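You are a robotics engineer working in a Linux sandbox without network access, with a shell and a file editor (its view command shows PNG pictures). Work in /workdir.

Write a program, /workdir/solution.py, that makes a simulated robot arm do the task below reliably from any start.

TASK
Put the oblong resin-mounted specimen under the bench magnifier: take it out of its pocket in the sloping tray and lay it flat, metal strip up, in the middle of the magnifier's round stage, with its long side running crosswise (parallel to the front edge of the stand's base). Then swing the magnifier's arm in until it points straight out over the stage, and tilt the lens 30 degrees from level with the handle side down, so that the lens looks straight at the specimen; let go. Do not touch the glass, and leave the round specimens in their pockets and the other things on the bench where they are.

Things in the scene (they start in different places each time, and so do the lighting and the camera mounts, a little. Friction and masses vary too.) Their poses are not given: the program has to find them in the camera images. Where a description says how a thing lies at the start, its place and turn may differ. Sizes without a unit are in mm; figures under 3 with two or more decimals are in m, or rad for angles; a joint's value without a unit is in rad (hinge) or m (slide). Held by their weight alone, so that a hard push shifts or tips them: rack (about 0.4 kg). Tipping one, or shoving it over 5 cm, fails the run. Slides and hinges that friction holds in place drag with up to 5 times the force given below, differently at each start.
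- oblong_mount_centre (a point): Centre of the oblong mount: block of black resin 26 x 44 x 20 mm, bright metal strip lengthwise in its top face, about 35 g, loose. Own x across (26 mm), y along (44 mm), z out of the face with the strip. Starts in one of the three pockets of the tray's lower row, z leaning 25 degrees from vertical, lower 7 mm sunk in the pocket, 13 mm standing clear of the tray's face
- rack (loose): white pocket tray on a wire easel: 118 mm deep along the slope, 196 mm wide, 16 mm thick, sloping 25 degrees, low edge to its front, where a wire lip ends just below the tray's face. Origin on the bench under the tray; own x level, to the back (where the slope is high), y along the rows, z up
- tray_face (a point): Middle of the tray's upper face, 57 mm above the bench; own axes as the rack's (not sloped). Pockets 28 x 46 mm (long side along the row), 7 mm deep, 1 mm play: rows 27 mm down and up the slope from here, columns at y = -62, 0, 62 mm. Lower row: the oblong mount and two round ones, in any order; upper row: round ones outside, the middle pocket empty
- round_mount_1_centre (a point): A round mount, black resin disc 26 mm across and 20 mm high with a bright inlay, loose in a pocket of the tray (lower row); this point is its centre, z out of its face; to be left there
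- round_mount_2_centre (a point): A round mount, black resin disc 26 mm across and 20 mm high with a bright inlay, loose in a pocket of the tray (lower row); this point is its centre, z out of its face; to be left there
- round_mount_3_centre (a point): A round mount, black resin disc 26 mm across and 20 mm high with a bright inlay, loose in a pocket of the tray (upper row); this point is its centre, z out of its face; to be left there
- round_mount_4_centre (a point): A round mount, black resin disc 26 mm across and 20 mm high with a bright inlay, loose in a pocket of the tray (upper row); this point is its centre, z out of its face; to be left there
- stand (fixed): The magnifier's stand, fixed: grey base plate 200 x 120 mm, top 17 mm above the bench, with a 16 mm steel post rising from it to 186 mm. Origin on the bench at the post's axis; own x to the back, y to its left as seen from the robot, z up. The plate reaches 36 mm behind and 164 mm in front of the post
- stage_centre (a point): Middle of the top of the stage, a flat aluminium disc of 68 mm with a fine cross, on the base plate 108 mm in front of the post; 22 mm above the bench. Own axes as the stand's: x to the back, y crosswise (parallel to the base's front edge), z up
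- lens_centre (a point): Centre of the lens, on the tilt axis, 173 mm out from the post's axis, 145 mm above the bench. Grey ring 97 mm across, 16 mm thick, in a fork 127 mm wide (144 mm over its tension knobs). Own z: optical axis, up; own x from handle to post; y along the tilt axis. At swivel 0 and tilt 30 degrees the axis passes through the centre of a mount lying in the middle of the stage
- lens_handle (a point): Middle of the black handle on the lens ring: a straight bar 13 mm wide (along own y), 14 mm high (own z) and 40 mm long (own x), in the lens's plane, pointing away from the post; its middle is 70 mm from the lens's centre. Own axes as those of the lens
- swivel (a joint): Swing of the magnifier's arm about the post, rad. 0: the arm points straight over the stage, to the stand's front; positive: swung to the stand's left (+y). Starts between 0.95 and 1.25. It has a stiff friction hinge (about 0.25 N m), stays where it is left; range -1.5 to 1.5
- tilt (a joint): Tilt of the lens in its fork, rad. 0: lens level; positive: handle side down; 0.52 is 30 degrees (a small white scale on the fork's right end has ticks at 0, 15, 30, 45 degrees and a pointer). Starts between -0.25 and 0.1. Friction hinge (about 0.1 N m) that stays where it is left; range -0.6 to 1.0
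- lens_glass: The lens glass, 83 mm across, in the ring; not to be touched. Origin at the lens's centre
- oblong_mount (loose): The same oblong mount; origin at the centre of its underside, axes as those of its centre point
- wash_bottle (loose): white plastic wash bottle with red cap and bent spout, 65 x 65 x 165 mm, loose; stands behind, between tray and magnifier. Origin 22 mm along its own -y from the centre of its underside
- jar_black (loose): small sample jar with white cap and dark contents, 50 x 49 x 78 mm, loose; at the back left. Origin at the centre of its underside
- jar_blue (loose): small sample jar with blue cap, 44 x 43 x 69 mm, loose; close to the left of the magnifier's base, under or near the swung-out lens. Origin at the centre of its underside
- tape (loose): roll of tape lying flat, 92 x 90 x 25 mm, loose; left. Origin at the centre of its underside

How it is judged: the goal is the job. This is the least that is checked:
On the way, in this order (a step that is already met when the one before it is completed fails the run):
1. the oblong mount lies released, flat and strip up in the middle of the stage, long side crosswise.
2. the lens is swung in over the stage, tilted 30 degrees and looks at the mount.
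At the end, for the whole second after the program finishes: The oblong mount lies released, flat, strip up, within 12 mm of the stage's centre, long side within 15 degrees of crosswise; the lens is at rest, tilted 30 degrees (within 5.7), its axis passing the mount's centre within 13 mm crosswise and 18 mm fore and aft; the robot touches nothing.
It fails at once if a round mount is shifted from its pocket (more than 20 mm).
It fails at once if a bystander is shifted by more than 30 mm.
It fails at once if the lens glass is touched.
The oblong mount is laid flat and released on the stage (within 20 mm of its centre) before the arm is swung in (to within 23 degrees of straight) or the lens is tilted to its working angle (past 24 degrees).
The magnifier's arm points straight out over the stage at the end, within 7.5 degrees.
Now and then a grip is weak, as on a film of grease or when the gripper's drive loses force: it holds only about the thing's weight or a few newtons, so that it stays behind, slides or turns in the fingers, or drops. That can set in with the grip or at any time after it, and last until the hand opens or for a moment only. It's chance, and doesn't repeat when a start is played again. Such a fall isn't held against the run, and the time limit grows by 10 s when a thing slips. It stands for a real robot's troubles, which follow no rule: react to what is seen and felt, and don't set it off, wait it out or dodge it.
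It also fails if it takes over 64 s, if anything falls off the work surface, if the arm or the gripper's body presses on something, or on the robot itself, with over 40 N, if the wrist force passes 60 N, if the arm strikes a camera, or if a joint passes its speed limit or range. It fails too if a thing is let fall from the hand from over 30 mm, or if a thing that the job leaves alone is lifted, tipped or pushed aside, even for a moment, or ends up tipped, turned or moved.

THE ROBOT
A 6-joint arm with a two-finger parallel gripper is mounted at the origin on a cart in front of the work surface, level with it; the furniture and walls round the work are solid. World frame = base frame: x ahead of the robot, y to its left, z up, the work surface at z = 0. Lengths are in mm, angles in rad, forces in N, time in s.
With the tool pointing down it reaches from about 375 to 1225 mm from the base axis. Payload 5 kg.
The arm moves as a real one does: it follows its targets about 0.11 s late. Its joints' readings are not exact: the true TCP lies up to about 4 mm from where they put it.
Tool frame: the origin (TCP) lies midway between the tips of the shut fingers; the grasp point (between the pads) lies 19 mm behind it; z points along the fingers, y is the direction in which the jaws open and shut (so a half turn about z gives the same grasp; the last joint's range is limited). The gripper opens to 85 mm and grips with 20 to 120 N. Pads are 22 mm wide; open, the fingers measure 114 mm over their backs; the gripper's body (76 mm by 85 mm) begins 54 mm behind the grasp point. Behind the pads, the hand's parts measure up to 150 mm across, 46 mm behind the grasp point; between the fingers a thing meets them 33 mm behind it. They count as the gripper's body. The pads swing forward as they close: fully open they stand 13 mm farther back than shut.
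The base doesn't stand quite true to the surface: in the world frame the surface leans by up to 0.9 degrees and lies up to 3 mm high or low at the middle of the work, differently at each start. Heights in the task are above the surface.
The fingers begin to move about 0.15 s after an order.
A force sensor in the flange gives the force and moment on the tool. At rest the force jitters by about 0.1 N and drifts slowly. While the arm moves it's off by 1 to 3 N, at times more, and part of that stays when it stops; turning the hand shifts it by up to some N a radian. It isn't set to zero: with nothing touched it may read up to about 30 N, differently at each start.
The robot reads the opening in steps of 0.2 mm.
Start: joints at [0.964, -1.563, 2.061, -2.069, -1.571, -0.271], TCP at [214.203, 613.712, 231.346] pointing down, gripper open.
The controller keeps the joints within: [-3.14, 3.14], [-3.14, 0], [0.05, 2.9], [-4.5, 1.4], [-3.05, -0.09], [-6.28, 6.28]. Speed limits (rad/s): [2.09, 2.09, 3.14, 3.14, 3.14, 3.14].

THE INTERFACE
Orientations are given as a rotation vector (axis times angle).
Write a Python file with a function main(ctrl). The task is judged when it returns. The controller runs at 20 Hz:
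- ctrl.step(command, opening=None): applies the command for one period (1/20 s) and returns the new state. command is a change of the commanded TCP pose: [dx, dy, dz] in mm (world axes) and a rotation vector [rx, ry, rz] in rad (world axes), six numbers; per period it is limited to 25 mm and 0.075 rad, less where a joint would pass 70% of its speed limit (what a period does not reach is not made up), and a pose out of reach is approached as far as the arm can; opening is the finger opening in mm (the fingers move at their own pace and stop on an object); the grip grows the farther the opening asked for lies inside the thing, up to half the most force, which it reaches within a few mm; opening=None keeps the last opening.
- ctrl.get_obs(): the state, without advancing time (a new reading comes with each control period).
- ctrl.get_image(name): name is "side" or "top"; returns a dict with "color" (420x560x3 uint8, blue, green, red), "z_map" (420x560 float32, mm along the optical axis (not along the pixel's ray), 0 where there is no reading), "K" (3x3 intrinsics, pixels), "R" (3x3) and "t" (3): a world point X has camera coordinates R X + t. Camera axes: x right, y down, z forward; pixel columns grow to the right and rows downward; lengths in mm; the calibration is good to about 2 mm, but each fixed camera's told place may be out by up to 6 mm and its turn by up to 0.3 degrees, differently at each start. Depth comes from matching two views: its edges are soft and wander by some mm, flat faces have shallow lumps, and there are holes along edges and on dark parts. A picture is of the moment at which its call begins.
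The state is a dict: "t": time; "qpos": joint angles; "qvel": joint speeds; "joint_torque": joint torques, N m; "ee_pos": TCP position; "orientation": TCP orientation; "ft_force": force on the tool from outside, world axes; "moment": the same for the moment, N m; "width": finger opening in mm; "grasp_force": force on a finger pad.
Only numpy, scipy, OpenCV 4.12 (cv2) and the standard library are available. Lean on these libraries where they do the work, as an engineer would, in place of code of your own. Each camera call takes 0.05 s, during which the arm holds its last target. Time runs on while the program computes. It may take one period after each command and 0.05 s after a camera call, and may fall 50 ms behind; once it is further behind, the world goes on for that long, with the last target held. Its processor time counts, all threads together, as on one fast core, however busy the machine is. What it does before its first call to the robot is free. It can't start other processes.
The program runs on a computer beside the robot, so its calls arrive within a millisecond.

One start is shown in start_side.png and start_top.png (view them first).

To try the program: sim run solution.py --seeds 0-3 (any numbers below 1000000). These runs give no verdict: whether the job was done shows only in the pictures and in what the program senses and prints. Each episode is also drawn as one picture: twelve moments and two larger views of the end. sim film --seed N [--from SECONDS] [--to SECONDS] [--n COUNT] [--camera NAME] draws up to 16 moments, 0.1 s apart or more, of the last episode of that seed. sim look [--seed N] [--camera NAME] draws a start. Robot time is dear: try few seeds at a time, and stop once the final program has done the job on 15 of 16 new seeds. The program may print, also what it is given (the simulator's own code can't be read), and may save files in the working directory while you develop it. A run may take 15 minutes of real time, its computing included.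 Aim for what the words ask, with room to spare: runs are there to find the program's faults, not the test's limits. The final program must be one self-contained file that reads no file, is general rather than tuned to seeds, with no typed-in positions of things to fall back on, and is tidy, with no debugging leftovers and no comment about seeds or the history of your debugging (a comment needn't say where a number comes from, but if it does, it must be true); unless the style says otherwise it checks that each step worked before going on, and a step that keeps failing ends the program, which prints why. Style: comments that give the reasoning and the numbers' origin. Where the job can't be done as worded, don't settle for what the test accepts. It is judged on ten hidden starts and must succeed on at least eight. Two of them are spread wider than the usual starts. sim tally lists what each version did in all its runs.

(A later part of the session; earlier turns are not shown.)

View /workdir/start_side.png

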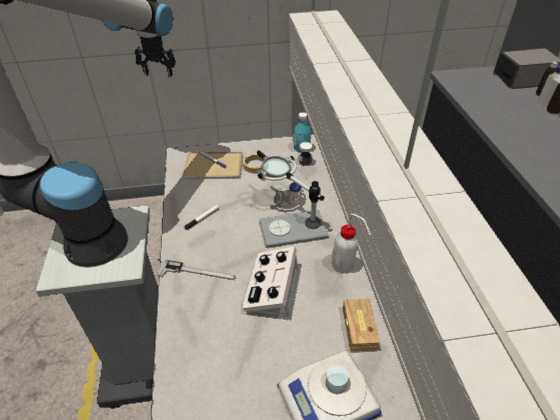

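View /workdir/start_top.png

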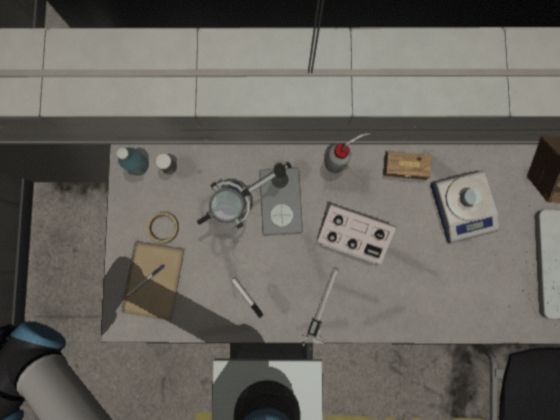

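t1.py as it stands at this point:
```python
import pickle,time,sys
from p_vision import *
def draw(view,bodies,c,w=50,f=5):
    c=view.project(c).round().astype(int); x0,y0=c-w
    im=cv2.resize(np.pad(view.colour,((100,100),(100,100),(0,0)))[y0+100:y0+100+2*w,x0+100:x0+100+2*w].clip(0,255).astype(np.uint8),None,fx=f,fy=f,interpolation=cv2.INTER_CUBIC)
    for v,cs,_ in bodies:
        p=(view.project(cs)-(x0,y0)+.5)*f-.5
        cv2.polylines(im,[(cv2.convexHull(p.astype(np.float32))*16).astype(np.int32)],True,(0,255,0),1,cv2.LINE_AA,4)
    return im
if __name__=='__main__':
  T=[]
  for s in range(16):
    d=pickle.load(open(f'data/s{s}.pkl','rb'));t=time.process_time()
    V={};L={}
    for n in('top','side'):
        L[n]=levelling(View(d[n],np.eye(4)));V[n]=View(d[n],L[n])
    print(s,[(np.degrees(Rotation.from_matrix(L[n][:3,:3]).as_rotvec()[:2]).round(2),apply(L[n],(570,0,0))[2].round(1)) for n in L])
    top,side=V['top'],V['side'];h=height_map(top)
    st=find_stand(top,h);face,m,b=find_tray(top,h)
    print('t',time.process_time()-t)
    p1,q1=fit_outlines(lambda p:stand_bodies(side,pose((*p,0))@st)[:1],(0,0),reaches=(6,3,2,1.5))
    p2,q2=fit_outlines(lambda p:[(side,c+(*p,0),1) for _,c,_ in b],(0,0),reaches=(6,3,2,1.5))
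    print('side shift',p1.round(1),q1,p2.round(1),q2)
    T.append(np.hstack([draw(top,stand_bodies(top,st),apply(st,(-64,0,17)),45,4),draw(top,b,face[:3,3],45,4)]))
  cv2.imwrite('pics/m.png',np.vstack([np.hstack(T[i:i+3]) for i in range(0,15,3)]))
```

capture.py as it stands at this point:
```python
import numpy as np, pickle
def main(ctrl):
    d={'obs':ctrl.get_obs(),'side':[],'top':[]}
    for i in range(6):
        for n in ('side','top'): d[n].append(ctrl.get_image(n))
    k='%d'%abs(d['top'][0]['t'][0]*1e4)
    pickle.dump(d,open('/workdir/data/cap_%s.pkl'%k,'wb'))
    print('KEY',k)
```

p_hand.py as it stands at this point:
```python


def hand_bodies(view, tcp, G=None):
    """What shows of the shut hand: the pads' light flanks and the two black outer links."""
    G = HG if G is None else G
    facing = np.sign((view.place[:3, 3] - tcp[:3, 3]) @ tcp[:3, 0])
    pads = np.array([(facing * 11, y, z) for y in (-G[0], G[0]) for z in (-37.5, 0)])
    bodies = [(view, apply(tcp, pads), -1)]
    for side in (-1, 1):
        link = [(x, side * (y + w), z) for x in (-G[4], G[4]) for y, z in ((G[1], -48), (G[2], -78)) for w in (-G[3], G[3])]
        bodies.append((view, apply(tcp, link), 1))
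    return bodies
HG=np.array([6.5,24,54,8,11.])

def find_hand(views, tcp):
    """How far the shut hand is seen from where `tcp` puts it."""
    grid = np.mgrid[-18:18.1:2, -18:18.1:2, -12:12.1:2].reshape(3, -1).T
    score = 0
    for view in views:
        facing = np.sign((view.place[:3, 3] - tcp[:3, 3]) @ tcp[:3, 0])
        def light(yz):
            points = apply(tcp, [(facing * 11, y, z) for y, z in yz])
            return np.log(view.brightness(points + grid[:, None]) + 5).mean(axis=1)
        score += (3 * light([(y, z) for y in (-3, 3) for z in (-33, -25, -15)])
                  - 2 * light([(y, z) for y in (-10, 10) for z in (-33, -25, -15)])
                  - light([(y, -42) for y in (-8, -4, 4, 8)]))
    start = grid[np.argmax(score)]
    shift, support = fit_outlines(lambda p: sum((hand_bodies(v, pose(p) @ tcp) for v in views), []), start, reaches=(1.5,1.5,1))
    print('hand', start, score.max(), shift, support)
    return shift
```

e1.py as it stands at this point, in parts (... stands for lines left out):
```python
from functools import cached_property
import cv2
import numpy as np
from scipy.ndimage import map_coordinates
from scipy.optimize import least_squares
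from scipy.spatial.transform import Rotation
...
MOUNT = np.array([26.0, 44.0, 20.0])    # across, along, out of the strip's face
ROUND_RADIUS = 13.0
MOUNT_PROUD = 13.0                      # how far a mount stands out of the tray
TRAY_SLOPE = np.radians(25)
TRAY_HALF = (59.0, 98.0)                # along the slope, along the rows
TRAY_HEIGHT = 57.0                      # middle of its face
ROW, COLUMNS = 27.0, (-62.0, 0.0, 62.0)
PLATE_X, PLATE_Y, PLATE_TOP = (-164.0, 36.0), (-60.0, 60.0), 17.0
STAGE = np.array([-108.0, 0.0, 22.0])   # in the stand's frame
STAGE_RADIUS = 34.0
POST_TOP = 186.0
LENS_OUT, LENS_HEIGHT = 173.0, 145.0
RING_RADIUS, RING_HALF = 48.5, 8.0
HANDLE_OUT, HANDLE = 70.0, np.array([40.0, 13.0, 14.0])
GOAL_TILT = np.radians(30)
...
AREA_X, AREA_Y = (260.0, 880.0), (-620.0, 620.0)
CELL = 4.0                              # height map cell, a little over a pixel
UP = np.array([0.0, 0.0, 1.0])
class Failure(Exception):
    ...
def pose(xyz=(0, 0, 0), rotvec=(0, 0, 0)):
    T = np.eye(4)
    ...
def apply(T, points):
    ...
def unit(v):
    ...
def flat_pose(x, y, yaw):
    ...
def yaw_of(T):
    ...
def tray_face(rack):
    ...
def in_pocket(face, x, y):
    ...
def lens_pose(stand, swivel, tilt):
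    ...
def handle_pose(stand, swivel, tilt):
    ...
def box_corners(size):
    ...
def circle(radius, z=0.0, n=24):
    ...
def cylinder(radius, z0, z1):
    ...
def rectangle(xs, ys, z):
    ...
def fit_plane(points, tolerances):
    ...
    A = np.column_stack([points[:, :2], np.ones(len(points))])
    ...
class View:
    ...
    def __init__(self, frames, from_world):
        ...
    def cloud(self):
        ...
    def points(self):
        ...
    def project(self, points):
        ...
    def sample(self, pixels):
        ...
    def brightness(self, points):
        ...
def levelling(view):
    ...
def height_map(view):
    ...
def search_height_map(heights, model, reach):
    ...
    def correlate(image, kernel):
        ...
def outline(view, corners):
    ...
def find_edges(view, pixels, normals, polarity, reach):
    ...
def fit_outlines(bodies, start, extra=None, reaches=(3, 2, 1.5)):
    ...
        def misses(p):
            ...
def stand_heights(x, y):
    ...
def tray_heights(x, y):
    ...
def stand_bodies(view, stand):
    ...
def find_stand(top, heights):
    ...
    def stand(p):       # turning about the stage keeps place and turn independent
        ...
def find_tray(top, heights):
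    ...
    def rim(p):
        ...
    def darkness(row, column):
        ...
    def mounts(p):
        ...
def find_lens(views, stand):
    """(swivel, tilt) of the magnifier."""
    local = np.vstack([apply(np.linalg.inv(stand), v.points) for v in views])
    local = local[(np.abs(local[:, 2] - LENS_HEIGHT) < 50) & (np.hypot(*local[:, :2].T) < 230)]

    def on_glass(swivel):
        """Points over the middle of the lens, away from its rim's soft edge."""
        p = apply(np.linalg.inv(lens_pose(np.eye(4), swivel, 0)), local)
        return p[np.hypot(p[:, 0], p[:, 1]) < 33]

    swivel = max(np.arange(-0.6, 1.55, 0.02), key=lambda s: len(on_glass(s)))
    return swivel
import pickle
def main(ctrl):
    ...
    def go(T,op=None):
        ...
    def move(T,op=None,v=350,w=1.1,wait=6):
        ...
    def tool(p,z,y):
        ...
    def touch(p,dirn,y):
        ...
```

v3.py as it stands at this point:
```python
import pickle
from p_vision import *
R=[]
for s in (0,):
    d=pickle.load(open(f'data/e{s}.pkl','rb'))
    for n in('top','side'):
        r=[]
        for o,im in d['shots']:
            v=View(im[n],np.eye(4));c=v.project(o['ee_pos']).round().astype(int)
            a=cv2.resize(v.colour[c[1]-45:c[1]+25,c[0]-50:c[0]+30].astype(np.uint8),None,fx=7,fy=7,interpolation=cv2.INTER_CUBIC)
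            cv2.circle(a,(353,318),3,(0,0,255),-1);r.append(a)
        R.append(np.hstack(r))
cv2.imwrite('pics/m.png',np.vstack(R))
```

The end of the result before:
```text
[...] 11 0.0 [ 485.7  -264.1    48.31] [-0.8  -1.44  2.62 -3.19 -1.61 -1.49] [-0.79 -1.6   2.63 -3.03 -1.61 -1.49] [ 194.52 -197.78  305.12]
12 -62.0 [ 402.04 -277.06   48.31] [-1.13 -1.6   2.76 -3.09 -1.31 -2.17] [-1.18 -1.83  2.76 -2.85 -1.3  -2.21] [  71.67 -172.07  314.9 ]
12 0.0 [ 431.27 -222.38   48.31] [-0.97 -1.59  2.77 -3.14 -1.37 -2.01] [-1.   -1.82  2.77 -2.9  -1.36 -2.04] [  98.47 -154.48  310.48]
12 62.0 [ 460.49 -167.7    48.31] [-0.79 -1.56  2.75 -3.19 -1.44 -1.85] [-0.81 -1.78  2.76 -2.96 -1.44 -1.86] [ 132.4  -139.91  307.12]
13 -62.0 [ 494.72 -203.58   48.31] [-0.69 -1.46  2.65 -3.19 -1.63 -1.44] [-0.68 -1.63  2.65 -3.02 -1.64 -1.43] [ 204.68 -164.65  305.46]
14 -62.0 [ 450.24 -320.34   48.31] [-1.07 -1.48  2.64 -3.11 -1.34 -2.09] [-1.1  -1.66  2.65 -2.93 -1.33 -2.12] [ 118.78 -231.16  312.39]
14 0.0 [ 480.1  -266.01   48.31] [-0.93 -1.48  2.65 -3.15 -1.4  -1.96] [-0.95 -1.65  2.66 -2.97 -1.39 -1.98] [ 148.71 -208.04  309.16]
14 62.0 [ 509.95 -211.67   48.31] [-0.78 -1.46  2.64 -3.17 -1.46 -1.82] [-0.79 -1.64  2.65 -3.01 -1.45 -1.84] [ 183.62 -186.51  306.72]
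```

```bash
cd /workdir; cat > p_arm.py <<'E'


# ---------------------------------------------------------------------------
# The arm
# ---------------------------------------------------------------------------
PERIOD = 0.05
# Peak speeds. The controller drops whatever would take a joint past 70% of its
# limit (1.46 rad/s at the base); 450 mm/s at the 375 mm inner reach is below that.
SPEED, TURN_SPEED = 450.0, 1.2
# Touching the stage showed about 45 N per mm, and the arm runs 0.11 s late, so
# anything rigid is approached at 4 mm/s: 0.6 mm of overrun, under 30 N.
CREEP = 4.0
CONTACT = 4.0           # N; above the 1 to 3 N by which the sensor is off in motion


def turn_between(a, b):
    return Rotation.from_matrix(b[:3, :3] @ a[:3, :3].T).as_rotvec()


def shifted(T, shift):
    return pose(shift) @ T


def tool_pose(tip, pointing, jaws):
    z = unit(np.asarray(pointing, float))
    x = unit(np.cross(jaws, z))
    T = pose(tip)
    T[:3, :3] = np.column_stack([x, np.cross(z, x), z])
    return T


class Arm:
    """Moves the TCP to poses given in the bench frame."""

    def __init__(self, ctrl):
        self.ctrl = ctrl
        self.state = ctrl.get_obs()
        self.from_world = np.eye(4)
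        self.command = self.reading()

    def reading(self):
        return pose(self.state["ee_pos"], self.state["orientation"])

    @property
    def target(self):
        return self.from_world @ self.command

    @property
    def tcp(self):
        return self.from_world @ self.reading()

    @property
    def force(self):
        return self.from_world[:3, :3] @ self.state["ft_force"]

    @property
    def width(self):
        return self.state["width"]

    def step(self, target, opening=None):
        command = np.linalg.inv(self.from_world) @ target
        change = np.append(command[:3, 3] - self.command[:3, 3], turn_between(self.command, command))
        self.state = self.ctrl.step(change, opening)
        self.command = command

    def wait(self, seconds, opening=None):
        for _ in range(round(seconds / PERIOD)):
            self.step(self.target, opening)

    def move(self, goal, opening=None, speed=SPEED, check=None):
        """A straight move that starts and ends softly. Stops, returning False, if `check` fails."""
        start = self.target
        shift, turn = goal[:3, 3] - start[:3, 3], turn_between(start, goal)
        distance = np.linalg.norm(shift)
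        # The last term bounds the acceleration on short moves (1.5 m/s^2).
        seconds = np.pi / 2 * max(np.hypot(distance / speed, np.linalg.norm(turn) / TURN_SPEED),
                                  np.sqrt(2 * distance / 1500))
        for share in eased(seconds):
            T = pose(rotvec=turn * share) @ start
            T[:3, 3] = start[:3, 3] + shift * share
            self.step(T, opening)
            if check and not check():
                return False
        return True

    def settle(self):
        """Wait out the lag, and make up for any part of a move the controller dropped."""
        for _ in range(3):
            self.wait(0.2)
            goal = self.target
            if (np.linalg.norm(goal[:3, 3] - self.tcp[:3, 3]) < 1.5
                    and np.linalg.norm(turn_between(goal, self.tcp)) < 0.01):
                return
            self.wait(0.2)
            self.command = self.reading()
            self.move(goal)
        raise Failure("the arm cannot reach a pose it needs")

    def feel(self, direction, distance, speed=CREEP):
        """Advance until something resists; then stop just touching it and return True."""
        rest = self.force
        for _ in range(int(np.ceil(distance / (speed * PERIOD)))):
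            self.step(shifted(self.target, direction * speed * PERIOD))
            if (rest - self.force) @ direction > CONTACT:
                self.step(shifted(self.tcp, -0.3 * direction))
                return True
        return False


def eased(seconds):
    n = max(int(np.ceil(seconds / PERIOD)), 2)
    return (1 - np.cos(np.pi * np.arange(1, n + 1) / n)) / 2
E
cat > e2_tail.py <<'E'
import pickle
HG=np.array([7,26.3,51.3,7.8,9.])
def main(ctrl):
    np.set_printoptions(suppress=True,linewidth=200,precision=2)
    d={n:[ctrl.get_image(n) for i in range(4)] for n in('top','side')}
    L={n:levelling(View(d[n],np.eye(4))) for n in('top','side')}
    top=View(d['top'],L['top']);side=View(d['side'],L['side']);h=height_map(top)
    st=find_stand(top,h);face,m,b=find_tray(top,h)
    p1,q1=fit_outlines(lambda p:stand_bodies(side,pose((*p,0))@st)[:1],(0,0),reaches=(6,3,2,1.5))
    L['side']=pose((*-p1,0))@L['side']
    arm=Arm(ctrl);arm.from_world=L['top']
    arm.move(tool_pose((400,330,260),(0,-.3,-1),(1,0,0)),0)
    arm.move(tool_pose((470,-150,170),(0,-1.15,-1),(1,0,0)),0);arm.settle();arm.wait(.1)
    im={n:[ctrl.get_image(n) for i in range(2)] for n in L};d['shot']=(arm.state,im)
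    sh=find_hand([View(im[n],L[n]) for n in L],arm.tcp)
    arm.from_world=pose(sh)@arm.from_world
    out=[]
    def touch(p,dirn,y):
        T=st@tool_pose(p,(0,0,-1),y);u=st[:3,:3]@dirn
        arm.move(shifted(T,(0,0,35)));arm.move(T,speed=150);arm.settle()
        ok=arm.feel(u,14);out.append(arm.state);print(ok,apply(np.linalg.inv(st),arm.target[:3,3]+.3*u),arm.state['t'])
        arm.move(shifted(arm.target,-4*u));arm.move(shifted(arm.target,(0,0,35)))
    touch((-108,0,29),(0,0,-1),(1,0,0))
    touch((-135,-78,10),(0,1,0),(1,0,0))
    touch((-182,-20,10),(1,0,0),(0.01,-1,0))
    d['touch']=out
    k='%d'%abs(d['top'][0]['t'][0]*1e4)
    pickle.dump(d,open('/workdir/data/cap_%s.pkl'%k,'wb'));print('KEY',k)
E
cat p_vision.py p_hand.py p_arm.py e2_tail.py > e2.py; sim run e2.py --seeds 1-6 | tee o.txt; awk '/^seed/{s=$2;sub(":","",s)} /KEY/{system("mv data/cap_"$2".pkl data/g"s".pkl")}' o.txt
```

```text
seed 1: ran (18.37 s, 0.32 s of it while the program computed)
  peaks (forces smoothed over 0.04 s; joint_speed as a share of its limit): {'wrist_N': 21.01, 'joint_speed': 0.39}
  printed:
    hand [-6. 12. -4.] 5.191003 [-5.52  9.87 -0.39] 0.6325301204819277
    True [-107.93   -0.02   24.71] 7.6667
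    True [-134.99  -70.95   10.02] 11.2667
    True [-174.41  -19.99    9.92] 16.5667
    KEY 167483
seed 2: ran (18.37 s, 0.37 s of it while the program computed)
  peaks (forces smoothed over 0.04 s; joint_speed as a share of its limit): {'wrist_N': 13.45, 'joint_speed': 0.39}
  printed:
    hand [ 4.  8. -6.] 5.272373 [3.37 4.63 3.79] 0.6707317073170732
    True [-107.98   -0.01   24.83] 7.6667
    True [-134.99  -71.33   10.03] 11.1667
    True [-174.06  -19.97    9.9 ] 16.5667
    KEY 46737
seed 3: ran (18.83 s, 0.43 s of it while the program computed)
  peaks (forces smoothed over 0.04 s; joint_speed as a share of its limit): {'wrist_N': 19.16, 'joint_speed': 0.38}
  printed:
    hand [-2.  0.  2.] 5.1301084 [-1.03 -1.19  4.1 ] 0.6363636363636364
    True [-107.94   -0.02   25.28] 7.6333
    True [-134.99  -69.59   10.04] 11.5833
    True [-173.78  -19.99    9.94] 17.0333
    KEY 151066
seed 4: ran (18.52 s, 0.23 s of it while the program computed)
  peaks (forces smoothed over 0.04 s; joint_speed as a share of its limit): {'wrist_N': 13.06, 'joint_speed': 0.39}
  printed:
    hand [ -6.   8. -12.] 5.0627337 [-6.75  4.79 -3.29] 0.6385542168674698
    True [-107.96   -0.01   25.25] 7.475
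    True [-134.99  -70.43   10.03] 11.225
    True [-173.52  -19.99    9.96] 16.725
    KEY 129936
seed 5: ran (20.07 s, 0.23 s of it while the program computed)
  peaks (forces smoothed over 0.04 s; joint_speed as a share of its limit): {'wrist_N': 11.7, 'joint_speed': 0.39}
  printed:
    hand [-2.  6. -2.] 5.8119044 [-2.17  4.    2.19] 0.6606060606060606
    True [-107.97   -0.01   22.64] 8.325
    True [-134.99  -68.34   10.01] 12.575
    True [-172.73  -20.      9.96] 18.275
    KEY 140410
seed 6: ran (18.57 s, 0.33 s of it while the program computed)
  peaks (forces smoothed over 0.04 s; joint_speed as a share of its limit): {'wrist_N': 17.43, 'joint_speed': 0.38}
  printed:
    hand [-2.  2.  6.] 4.335498 [-1.45  1.41  7.86] 0.6265060240963856
    True [-107.96   -0.01   25.25] 7.525
    True [-134.99  -69.36   10.03] 11.525
    True [-174.64  -19.99    9.91] 16.775
    KEY 447272
seed 1 drawn, picture: /workdir/pics/film_26_1.png
seed 2 drawn, picture: /workdir/pics/film_26_2.png
seed 3 drawn, picture: /workdir/pics/film_26_3.png
seed 4 drawn, picture: /workdir/pics/film_26_4.png
seed 5 drawn, picture: /workdir/pics/film_26_5.png
seed 6 drawn, picture: /workdir/pics/film_26_6.png
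6 run
```

```bash
cd /workdir; cat > p_hand.py <<'E'


HG=np.array([7,26.3,51.3,7.8,9.,-37.5,11])
def hand_bodies(view, tcp, G=None):
    """What shows of the shut hand: the pads' light flanks and the two black outer links."""
    G = HG if G is None else G
    facing = np.sign((view.place[:3, 3] - tcp[:3, 3]) @ tcp[:3, 0])
    pads = np.array([(facing * 11, y, z) for y in (-G[0], G[0]) for z in (G[5], -1)])
    bodies = [(view, apply(tcp, pads), -1)]
    for side in (-1, 1):
        link = [(x, side * (y + w), z) for x in (-G[4], G[4]) for y, z in ((G[1], -50), (G[2], -80)) for w in (-G[3], G[3])]
        bodies.append((view, apply(tcp, link), 1))
    return bodies
E
cat > t4.py <<'E'
import pickle
exec(open('p_vision.py').read()+open('p_hand.py').read())
np.set_printoptions(suppress=True,linewidth=200,precision=2)
S=[]
for s in range(1,7):
    d=pickle.load(open(f'data/g{s}.pkl','rb'))
    L={n:levelling(View(d[n],np.eye(4))) for n in('top','side')}
    top=View(d['top'],L['top']);side=View(d['side'],L['side']);h=height_map(top)
    st=find_stand(top,h);face,m,b=find_tray(top,h)
    p1,q1=fit_outlines(lambda p:stand_bodies(side,pose((*p,0))@st)[:1],(0,0),reaches=(6,3,2,1.5))
    p2,q2=fit_outlines(lambda p:[(side,c+(*p,0),1) for _,c,_ in b],p1)
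    L['side']=pose((*-(p1+p2)/2,0))@L['side']
    o,im=d['shot'];V=[View(im[n],L[n]) for n in L];tcp=L['top']@pose(o['ee_pos'],o['orientation'])
    t=[apply(np.linalg.inv(st)@L['top'],o['ee_pos']) for o in d['touch']]
    gt=st[:3,:3]@np.array([-175-t[2][0],-71-t[1][1],22-t[0][2]])
    S.append((V,tcp,gt))
pickle.dump([([ (v.K,v.to_camera) for v in V],tcp,gt) for V,tcp,gt in S],open('gt.pkl','wb'))
G,q=fit_outlines(lambda p:sum((hand_bodies(v,pose(gt+p[6:])@tcp,p) for V,tcp,gt in S for v in V),[]),np.r_[HG[:6],0,0,0],extra=lambda p:p[6:]*(0.01,100,100),reaches=(2,1.5,1.5,1));print(G,q)
for V,tcp,gt in S:
    p,q=fit_outlines(lambda p:sum((hand_bodies(v,pose(p)@tcp,G) for v in V),[]),gt,reaches=(1.5,1.5,1));print(gt,p-gt,q)
E
python3 t4.py
```

```text
[  7.05  25.2   50.22   8.1   10.98 -38.4    1.23  -0.     0.  ] 0.6027531956735497
[-6.15  9.83 -3.08] [ 1.31 -0.82 -0.13] 0.5964912280701754
[2.44 5.02 1.01] [ 0.8  -1.56  0.26] 0.6607142857142857
[-2.06 -2.8   0.86] [1.47 0.56 1.05] 0.6058823529411764
[-8.29  4.33 -6.51] [ 0.99 -0.73  1.92] 0.6491228070175439
[-4.55  1.38  1.57] [ 2.53  1.69 -0.31] 0.6190476190476191
[-1.82 -0.25  4.65] [0.78 0.41 0.97] 0.6
```

```bash
cd /workdir; cat > p_hand.py <<'E'


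def hand_bodies(view, tcp):
    """What shows of the shut hand: the pads' light flanks and the two black outer links.

    The sizes were fitted to pictures of the hand, its true place taken from
    touching the stand; the fit then found the TCP to about 2 mm.
    """
    facing = np.sign((view.place[:3, 3] - tcp[:3, 3]) @ tcp[:3, 0])
    pads = [(facing * 11, y, z) for y in (-7, 7) for z in (-38.4, -1)]
    links = [[(x, side * (y + w), z) for x in (-11, 11) for w in (-8.1, 8.1)
              for y, z in ((25.2, -50), (50.2, -80))] for side in (-1, 1)]
    return [(view, apply(tcp, pads), -1)] + [(view, apply(tcp, link), 1) for link in links]


def find_hand(views, tcp):
    """How far the shut hand is seen from where `tcp` puts it."""
    # Camera place (6), camera turn (7.5 at this range) and joints (4) add up to 18 mm.
    grid = np.mgrid[-18:19:2, -18:19:2, -14:15:2].reshape(3, -1).T

    def light(view, x, yz):
        points = apply(tcp, [(x, side * y, z) for y, z in yz for side in (-1, 1)])
        return np.log(view.brightness(points + grid[:, None]) + 5).mean(axis=1)

    score = 0
    for view in views:
        x = 11 * np.sign((view.place[:3, 3] - tcp[:3, 3]) @ tcp[:3, 0])
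        pads = light(view, x, [(3.5, -35), (3.5, -25), (3.5, -15)])
        fingers = light(view, x, [(10.5, -33), (10.5, -20), (6, -42)])
        links = light(view, -x, [(33, -55), (41, -65), (50, -75)])
        beside_links = light(view, -x, [(43, -51), (51, -61), (60, -71)])
        score += pads - fingers + (beside_links - links) / 2
    shift, support = fit_outlines(lambda p: [b for v in views for b in hand_bodies(v, pose(p) @ tcp)],
                                  grid[np.argmax(score)], reaches=(2, 1.5, 1))
    print('DBG hand', grid[np.argmax(score)], shift, support)
    if support < 0.4:
        raise Failure("the hand is not to be seen where it should be")
    return shift


def find_lens(top, side, stand):
    """(swivel, tilt) of the magnifier."""
    def near_lens(view):
        p = apply(np.linalg.inv(stand), view.points)
        return p[(np.abs(p[:, 2] - LENS_HEIGHT) < 45) & (np.hypot(p[:, 0], p[:, 1]) < 230)]

    def within(points, swivel, radius):
        p = apply(np.linalg.inv(lens_pose(np.eye(4), swivel, 0)), points)
        return p[np.hypot(p[:, 0], p[:, 1]) < radius]

    points = near_lens(top)
    swivel = max(np.arange(-0.6, 1.55, 0.015), key=lambda s: len(within(points, s, RING_RADIUS)))
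    # The glass returns depth. Its middle, clear of the soft edges, gives the tilt.
    slopes = []
    for glass in (within(points, swivel, 32), within(near_lens(side), swivel, 32)):
        if len(glass) > 80:
            slopes.append(fit_plane(glass, (40, 6))[0])
    if not slopes:
        raise Failure("the lens is not to be seen")
    depth_tilt = np.arctan(np.mean(slopes))

    # The outlines refine both angles. Each camera may shift the lens a little,
    # so that what is left of its calibration error is not taken for tilt.
    def bodies(p):
        found = []
        for view, shift in ((top, p[2:4]), (side, p[4:6])):
            lens = pose((*shift, 0)) @ lens_pose(stand, *p[:2])
            found += [(view, apply(lens, cylinder(RING_RADIUS, -RING_HALF, RING_HALF)), 1),
                      (view, apply(lens, box_corners(HANDLE) - (HANDLE_OUT, 0, 0)), 1)]
        return found

    params, support = fit_outlines(bodies, (swivel, depth_tilt, 0, 0, 0, 0),
                                   extra=lambda p: np.append(p[2:] / 4, (p[1] - depth_tilt) * 20))
    print('DBG lens', round(swivel,3), np.degrees(np.arctan(slopes)), np.degrees(params[:2]), params[2:], support)
    global LB; LB=bodies(params)
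    return params[0], params[1]
E
cat > t5.py <<'E'
import pickle,time
exec(open('p_vision.py').read()+open('p_hand.py').read())
from t1 import draw
np.set_printoptions(suppress=True,linewidth=200,precision=2)
T=[]
for s in range(16):
    d=pickle.load(open(f'data/{"g" if 1<=s<=6 else "s"}{s}.pkl','rb'))
    L={n:levelling(View(d[n],np.eye(4))) for n in('top','side')}
    top=View(d['top'],L['top']);side=View(d['side'],L['side']);h=height_map(top)
    st=find_stand(top,h);face,m,b=find_tray(top,h)
    p1,q1=fit_outlines(lambda p:stand_bodies(side,pose((*p,0))@st)[:1],(0,0),reaches=(6,3,2,1.5))
    L['side']=pose((*-p1,0))@L['side'];side=View(d['side'],L['side'])
    if 'shot' in d:
        o,im=d['shot'];V=[View(im[n],L[n]) for n in L];tcp=L['top']@pose(o['ee_pos'],o['orientation']);find_hand(V,tcp)
    sw,ti=find_lens(top,side,st)
    T.append(np.hstack([draw(v,[b for b in LB if b[0] is v],lens_pose(st,sw,ti)[:3,3],40,4) for v in(top,side)]))
cv2.imwrite('pics/m.png',np.vstack([np.hstack(T[i:i+3]) for i in range(0,15,3)]))
E
OMP_NUM_THREADS=1 python3 t5.py
```

View /workdir/pics/m.png

```text
DBG lens 1.11 [-6.39 -6.59] [64.89  4.18] [-10.48  -4.76  -9.38   2.64] 0.5371428571428571
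DBG hand [-6 -2  6] [-5.64  7.99 -3.22] 0.631578947368421
DBG lens 1.155 [-14.73 -12.67] [ 64.99 -16.01] [-2.43  0.24 -2.1  -8.8 ] 0.572972972972973
DBG hand [ 2 -8 12] [3.43 2.77 1.38] 0.6607142857142857
DBG lens 1.02 [-1.16  1.28] [57.39  5.42] [-3.7  -0.17 -3.21  4.31] 0.5284090909090909
DBG hand [ -2 -12  10] [-0.99 -2.42  1.02] 0.621301775147929
DBG lens 1.065 [-12.88 -14.07] [ 61.07 -10.1 ] [-2.22 -0.36  0.63 -6.21] 0.5027322404371585
DBG hand [-8 -6  4] [-6.87  3.09 -6.2 ] 0.6432748538011696
DBG lens 1.08 [-2.98 -5.58] [62.41  3.97] [-7.24 -3.05 -7.81  1.41] 0.5568181818181818
DBG hand [-2 -8  8] [-2.23  2.25 -0.23] 0.6309523809523809
DBG lens 0.975 [-0.57  0.35] [57.82  7.2 ] [-10.46  -7.36  -8.65  -3.09] 0.5697674418604651
DBG hand [ -2 -10  14] [-1.47 -0.23  4.22] 0.6058823529411764
DBG lens 1.11 [-0.11 -0.39] [63.76  4.63] [-7.3  -3.85 -4.28 -0.28] 0.5454545454545454
DBG lens 1.215 [5.99 5.5 ] [69.84  8.41] [-3.81 -4.52 -2.49  0.28] 0.5172413793103449
DBG lens 1.035 [-12.3   -8.03] [62.36  0.  ] [-12.8   -8.8   -9.11  -3.46] 0.5
DBG lens 1.155 [ 0.05 -2.8 ] [67.41  4.61] [-9.24 -3.27 -4.97 -2.16] 0.5459770114942529
DBG lens 1.17 [-11.59  -8.65] [68.95 -0.97] [-8.95 -2.47 -7.14 -0.22] 0.6195652173913043
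DBG lens 1.065 [-0.58  0.15] [59.26  5.5 ] [-1.34  0.07 -0.32  2.88] 0.5113636363636364
DBG lens 1.02 [ 0.62 -0.48] [61.43  8.08] [-11.07  -9.59  -9.45  -4.05] 0.5174418604651163
DBG lens 1.125 [-2.67  1.89] [64.95  6.11] [-6.81 -1.22 -4.13  0.59] 0.5828571428571429
DBG lens 1.14 [-2.59 -6.11] [65.57  2.82] [-3.85 -2.25 -2.48 -0.92] 0.572972972972973
DBG lens 1.14 [-0.13  2.75] [64.84  7.04] [-4.81 -1.8  -3.18 -1.09] 0.5706214689265536
```

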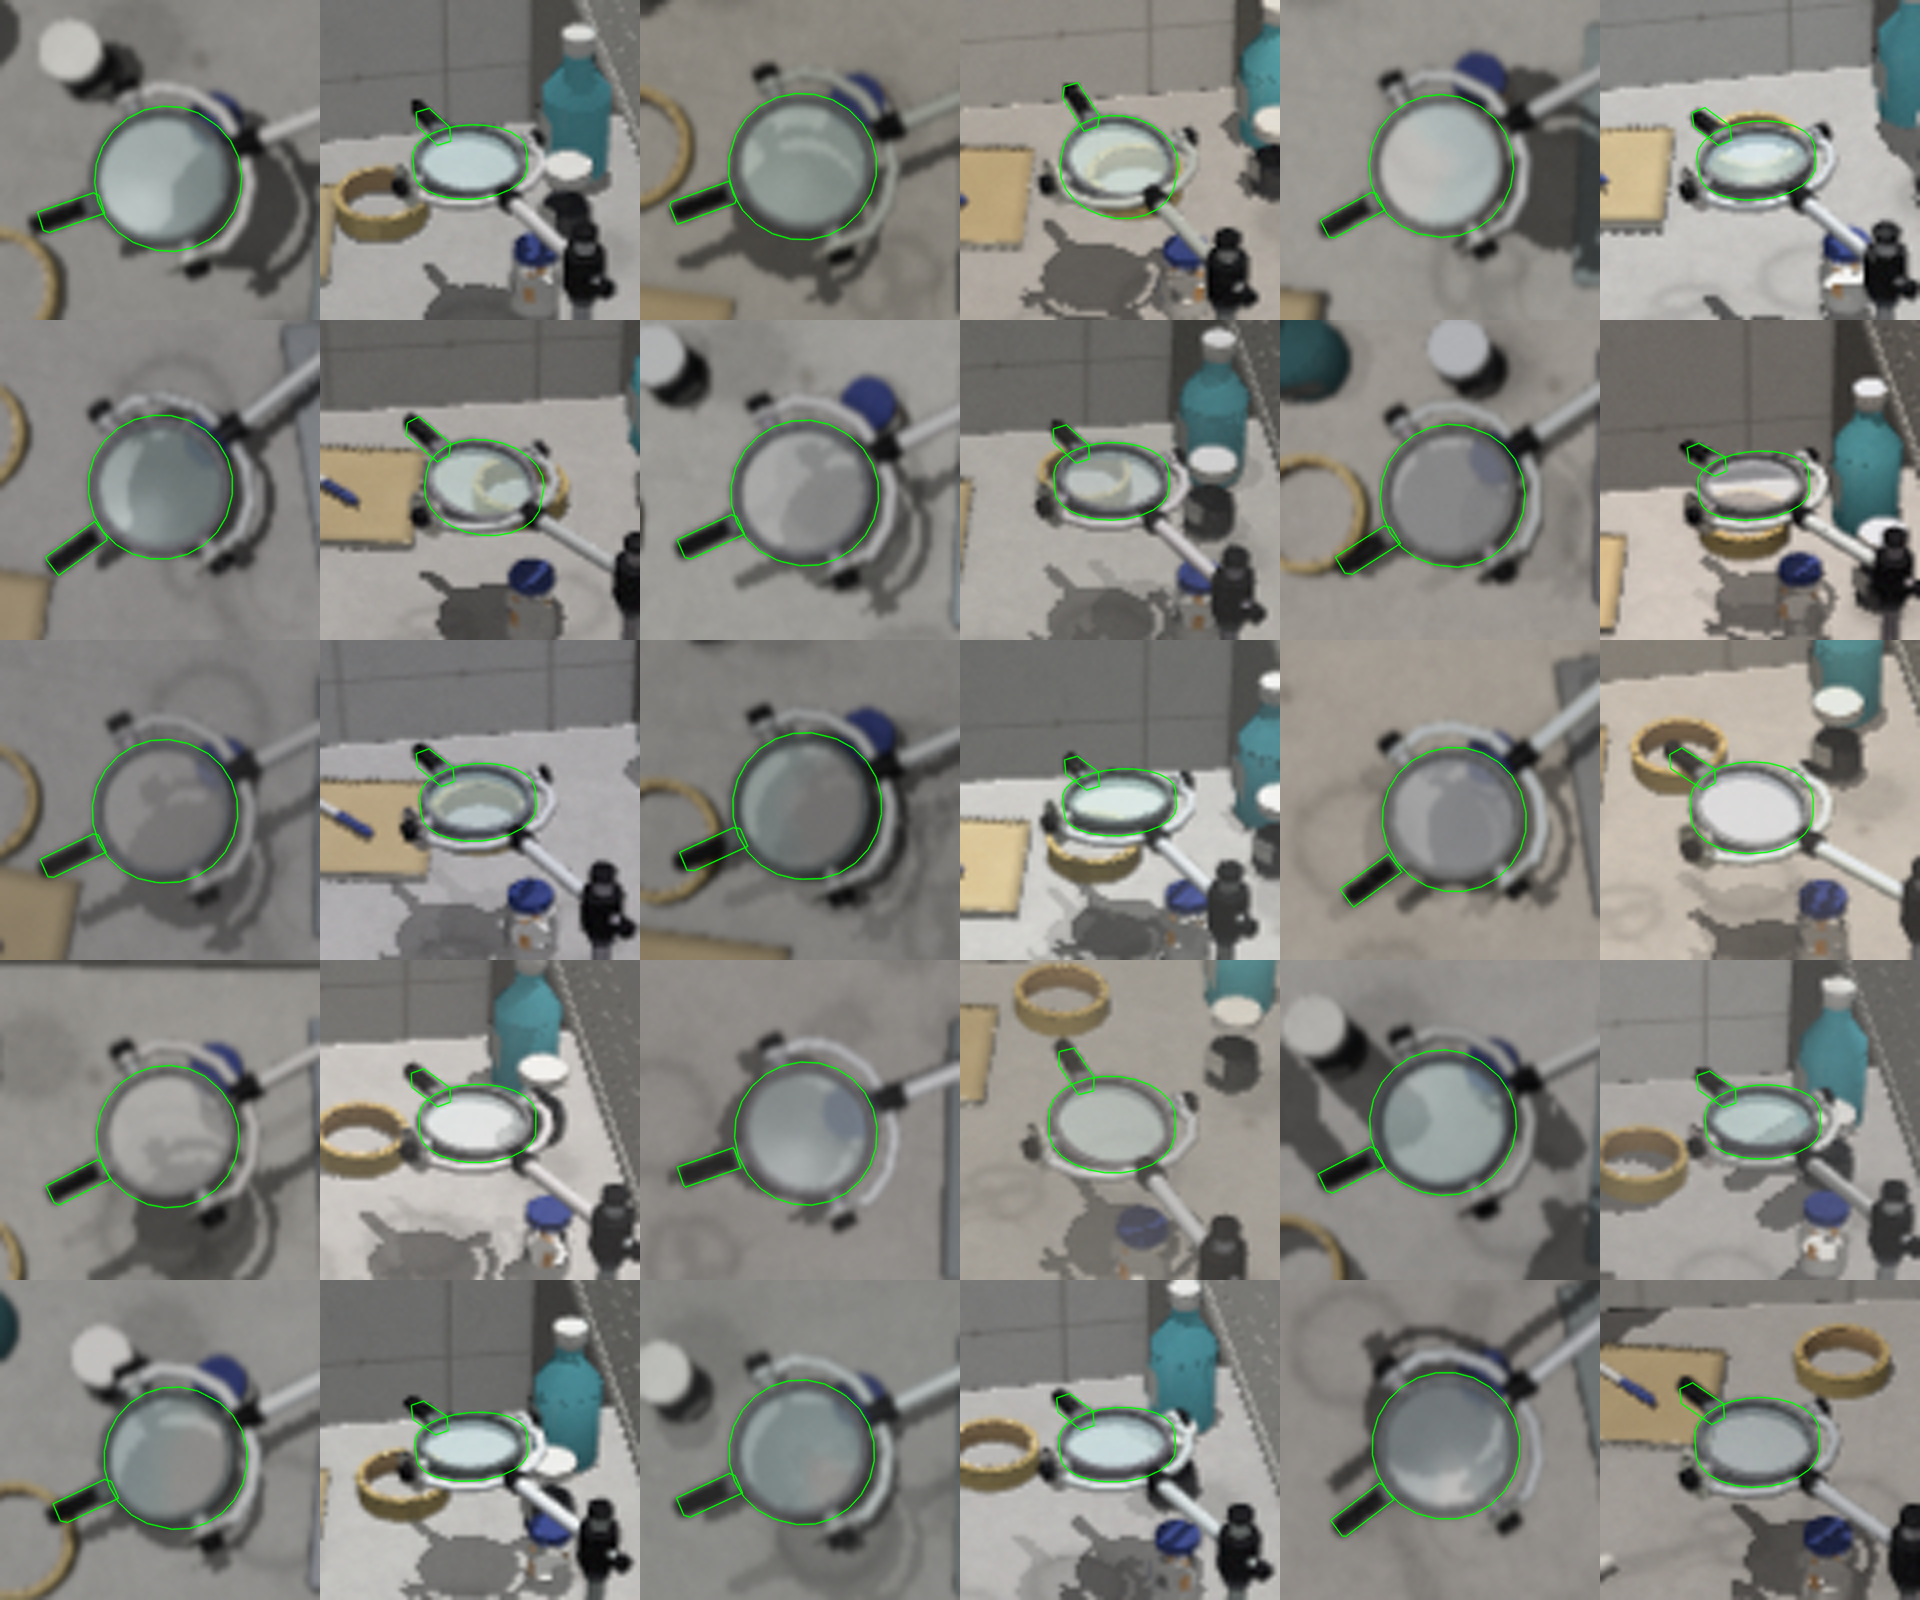

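```bash
cd /workdir; python3 - <<'E'
s=open('p_hand.py').read()
a=s.index("    # The outlines refine both");
s=s[:a]+'''    def bodies(p):
        return [(view, apply(handle_pose(stand, *p[:2]), box_corners(HANDLE)), 1) for view in (top, side)]

    params, support = fit_outlines(bodies, (swivel, depth_tilt))
    p2, s2 = fit_outlines(lambda p:[(top, apply(pose((*p[1:],0))@handle_pose(stand, params[0],depth_tilt), box_corners(HANDLE)), 1)], (0,0,0),extra=lambda p:p[:1])
    print('DBG lens', round(np.degrees(swivel),1), np.degrees(np.arctan(slopes)), np.degrees(params[:2]), 'diff',round(np.degrees(params[1]-depth_tilt),1), round(support,2),p2[1:]@handle_pose(stand,params[0],0)[:2,:2])
    global LB; LB=bodies(params)
    return params[0], params[1]
'''
s=s.replace("""        links = light(view, -x, [(33, -55), (41, -65), (50, -75)])
        beside_links = light(view, -x, [(43, -51), (51, -61), (60, -71)])
""","""        # The links' outline is formed by the face that looks farther towards the tips.
        x = x * np.sign((view.place[:3, 3] - tcp[:3, 3]) @ tcp[:3, 2])
        links = light(view, x, [(33, -55), (41, -65), (50, -75)])
        beside_links = light(view, x, [(42, -55), (50, -65), (59, -75)])
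""").replace("x = x * np.sign(","x = x * np.sign(")
open('p_hand.py','w').write(s)
E
OMP_NUM_THREADS=1 python3 t5.py; sed 's/"g" if 1<=s<=6 else "s"/"s"/; s/range(16)/range(1,7)/; /imwrite/d' t5.py > t5b.py; python3 t5b.py
```

View /workdir/pics/m.png

```text
DBG lens 63.6 [-6.39 -6.59] [61.84 -6.62] diff -0.1 0.52 [-7.3 -1.2]
DBG hand [-6 -2  6] [-5.64  7.99 -3.22] 0.631578947368421
DBG lens 66.2 [-14.73 -12.67] [64.94 -8.89] diff 4.8 0.57 [-2.03 -0.6 ]
DBG hand [ 4  8 -4] [3.47 3.4  0.8 ] 0.6488095238095238
DBG lens 58.4 [-1.16  1.28] [56.49  2.65] diff 2.6 0.55 [-3.7   0.84]
DBG hand [ -2 -14  12] [-1.06 -3.35  1.83] 0.6470588235294118
DBG lens 61.0 [-12.88 -14.07] [60.71 -8.98] diff 4.5 0.62 [-2.72 -0.84]
DBG hand [ -6   8 -12] [-6.81  3.41 -6.67] 0.6549707602339181
DBG lens 61.9 [-2.98 -5.58] [60.09 -3.69] diff 0.6 0.48 [-2.53  0.04]
DBG hand [-2  6 -4] [-2.16  2.73 -0.69] 0.6130952380952381
DBG lens 55.9 [-0.57  0.35] [54.35  0.44] diff 0.6 0.67 [-0.82  0.03]
DBG hand [ -2 -12  14] [ -2.26 -11.53  14.71] 0.4327485380116959
DBG lens 63.6 [-0.11 -0.39] [61.72 -1.65] diff -1.4 0.69 [-2.44 -0.22]
DBG lens 69.6 [5.99 5.5 ] [68.39  4.2 ] diff -1.5 0.54 [-2.62  0.3 ]
DBG lens 59.3 [-12.3   -8.03] [58.15 -9.99] diff 0.2 0.69 [-1.05 -0.41]
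DBG lens 66.2 [ 0.05 -2.8 ] [64.86 -0.79] diff 0.6 0.54 [-3.38 -0.29]
DBG lens 67.0 [-11.59  -8.65] [66.58 -6.74] diff 3.4 0.76 [-1.52 -0.57]
DBG lens 61.0 [-0.58  0.15] [58.58 -0.04] diff 0.2 0.67 [-1.91 -0.31]
DBG lens 58.4 [ 0.62 -0.48] [57.62  1.53] diff 1.5 0.66 [-1.73 -0.15]
DBG lens 64.5 [-2.67  1.89] [63.07  0.35] diff 0.7 0.71 [-4.24  0.17]
DBG lens 65.3 [-2.59 -6.11] [64.37 -1.76] diff 2.6 0.63 [-2.49 -0.63]
DBG lens 65.3 [-0.13  2.75] [63.53  3.7 ] diff 2.4 0.69 [-1.71  0.48]
DBG lens 66.2 [-15.89 -12.7 ] [ 64.85 -10.57] diff 3.7 0.67 [-2.02 -0.34]
DBG lens 57.6 [-0.7   1.43] [56.61  2.79] diff 2.4 0.57 [-3.46  0.8 ]
DBG lens 61.9 [-13.53 -14.1 ] [60.71 -9.01] diff 4.8 0.62 [-2.76 -0.9 ]
DBG lens 61.9 [-3.54 -4.65] [60.14 -3.7 ] diff 0.4 0.48 [-2.46  0.02]
DBG lens 55.9 [0.09 1.34] [54.35  0.42] diff -0.3 0.71 [-0.95  0.21]
DBG lens 63.6 [ 0.43 -0.98] [61.74 -1.57] diff -1.3 0.69 [-2.47 -0.28]
```

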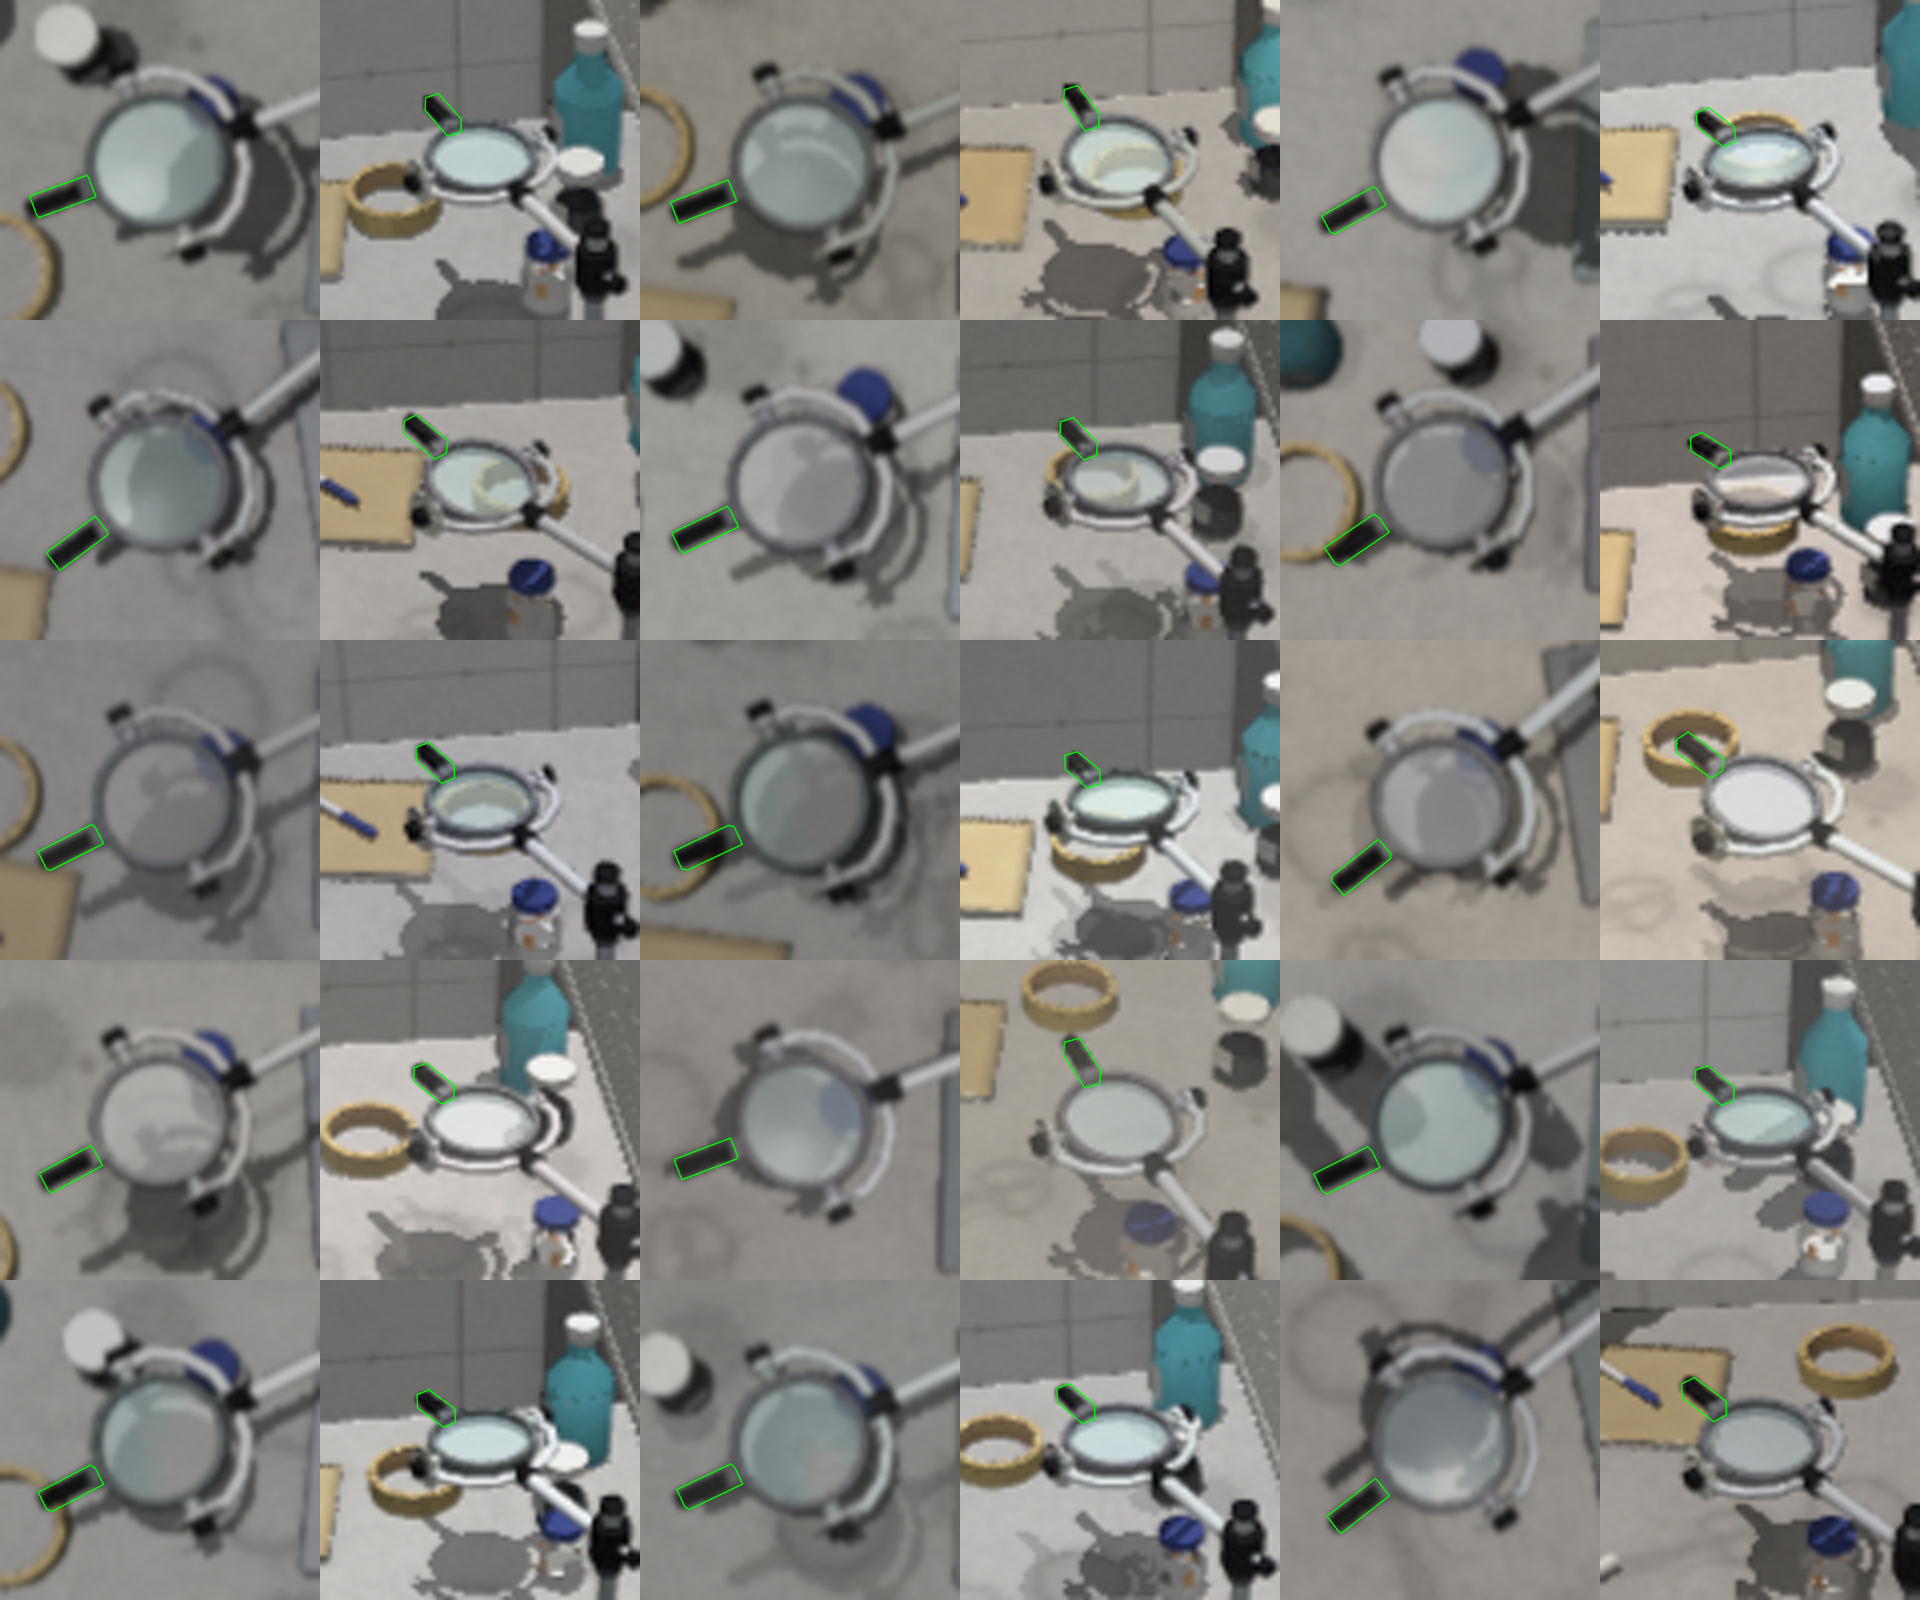

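```bash
cd /workdir; python3 - <<'E'
s=open('p_hand.py').read()
a=s.index("    def light(view");b=s.index("    shift, support = fit_outlines")
s=s[:a]+'''    start = best_shift([b for v in views for b in hand_bodies(v, tcp)], grid)
'''+s[b:].replace("grid[np.argmax(score)]","start")
s=s.replace("def find_hand",'''def best_shift(bodies, shifts):
    """Which of many small shifts (mm) puts the bodies' outlines on the clearest edges."""
    score = 0
    for view, corners, polarity in bodies:
        a, b, share, normals = outline(view, corners)
        centre = corners.mean(axis=0)
        moves = view.project(centre + shifts) - view.project(centre)
        pixels = view.project(corners[a] * (1 - share) + corners[b] * share) + moves[:, None]
        step = np.log((view.sample(pixels + 0.8 * normals) + 5) / (view.sample(pixels - 0.8 * normals) + 5))
        score += np.clip(step * polarity, -0.2, 1.0).sum(axis=1)
    return shifts[np.argmax(score)]


def find_hand''')
open('p_hand.py','w').write(s)
E
time OMP_NUM_THREADS=1 python3 t5.py | grep hand
```

```text
DBG hand [-6 10 -4] [-5.69  8.3  -3.5 ] 0.6374269005847953
DBG hand [4 4 0] [3.47 3.42 0.79] 0.6488095238095238
DBG hand [-2 -2  2] [-0.97 -2.3   0.92] 0.6153846153846154
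DBG hand [-6  4 -8] [-6.82  3.41 -6.67] 0.6549707602339181
DBG hand [-2  4 -2] [-2.16  2.73 -0.69] 0.6130952380952381
DBG hand [-2  0  6] [-1.48 -0.09  4.07] 0.611764705882353

real	0m8.786s
user	0m8.530s
sys	0m0.239s
```

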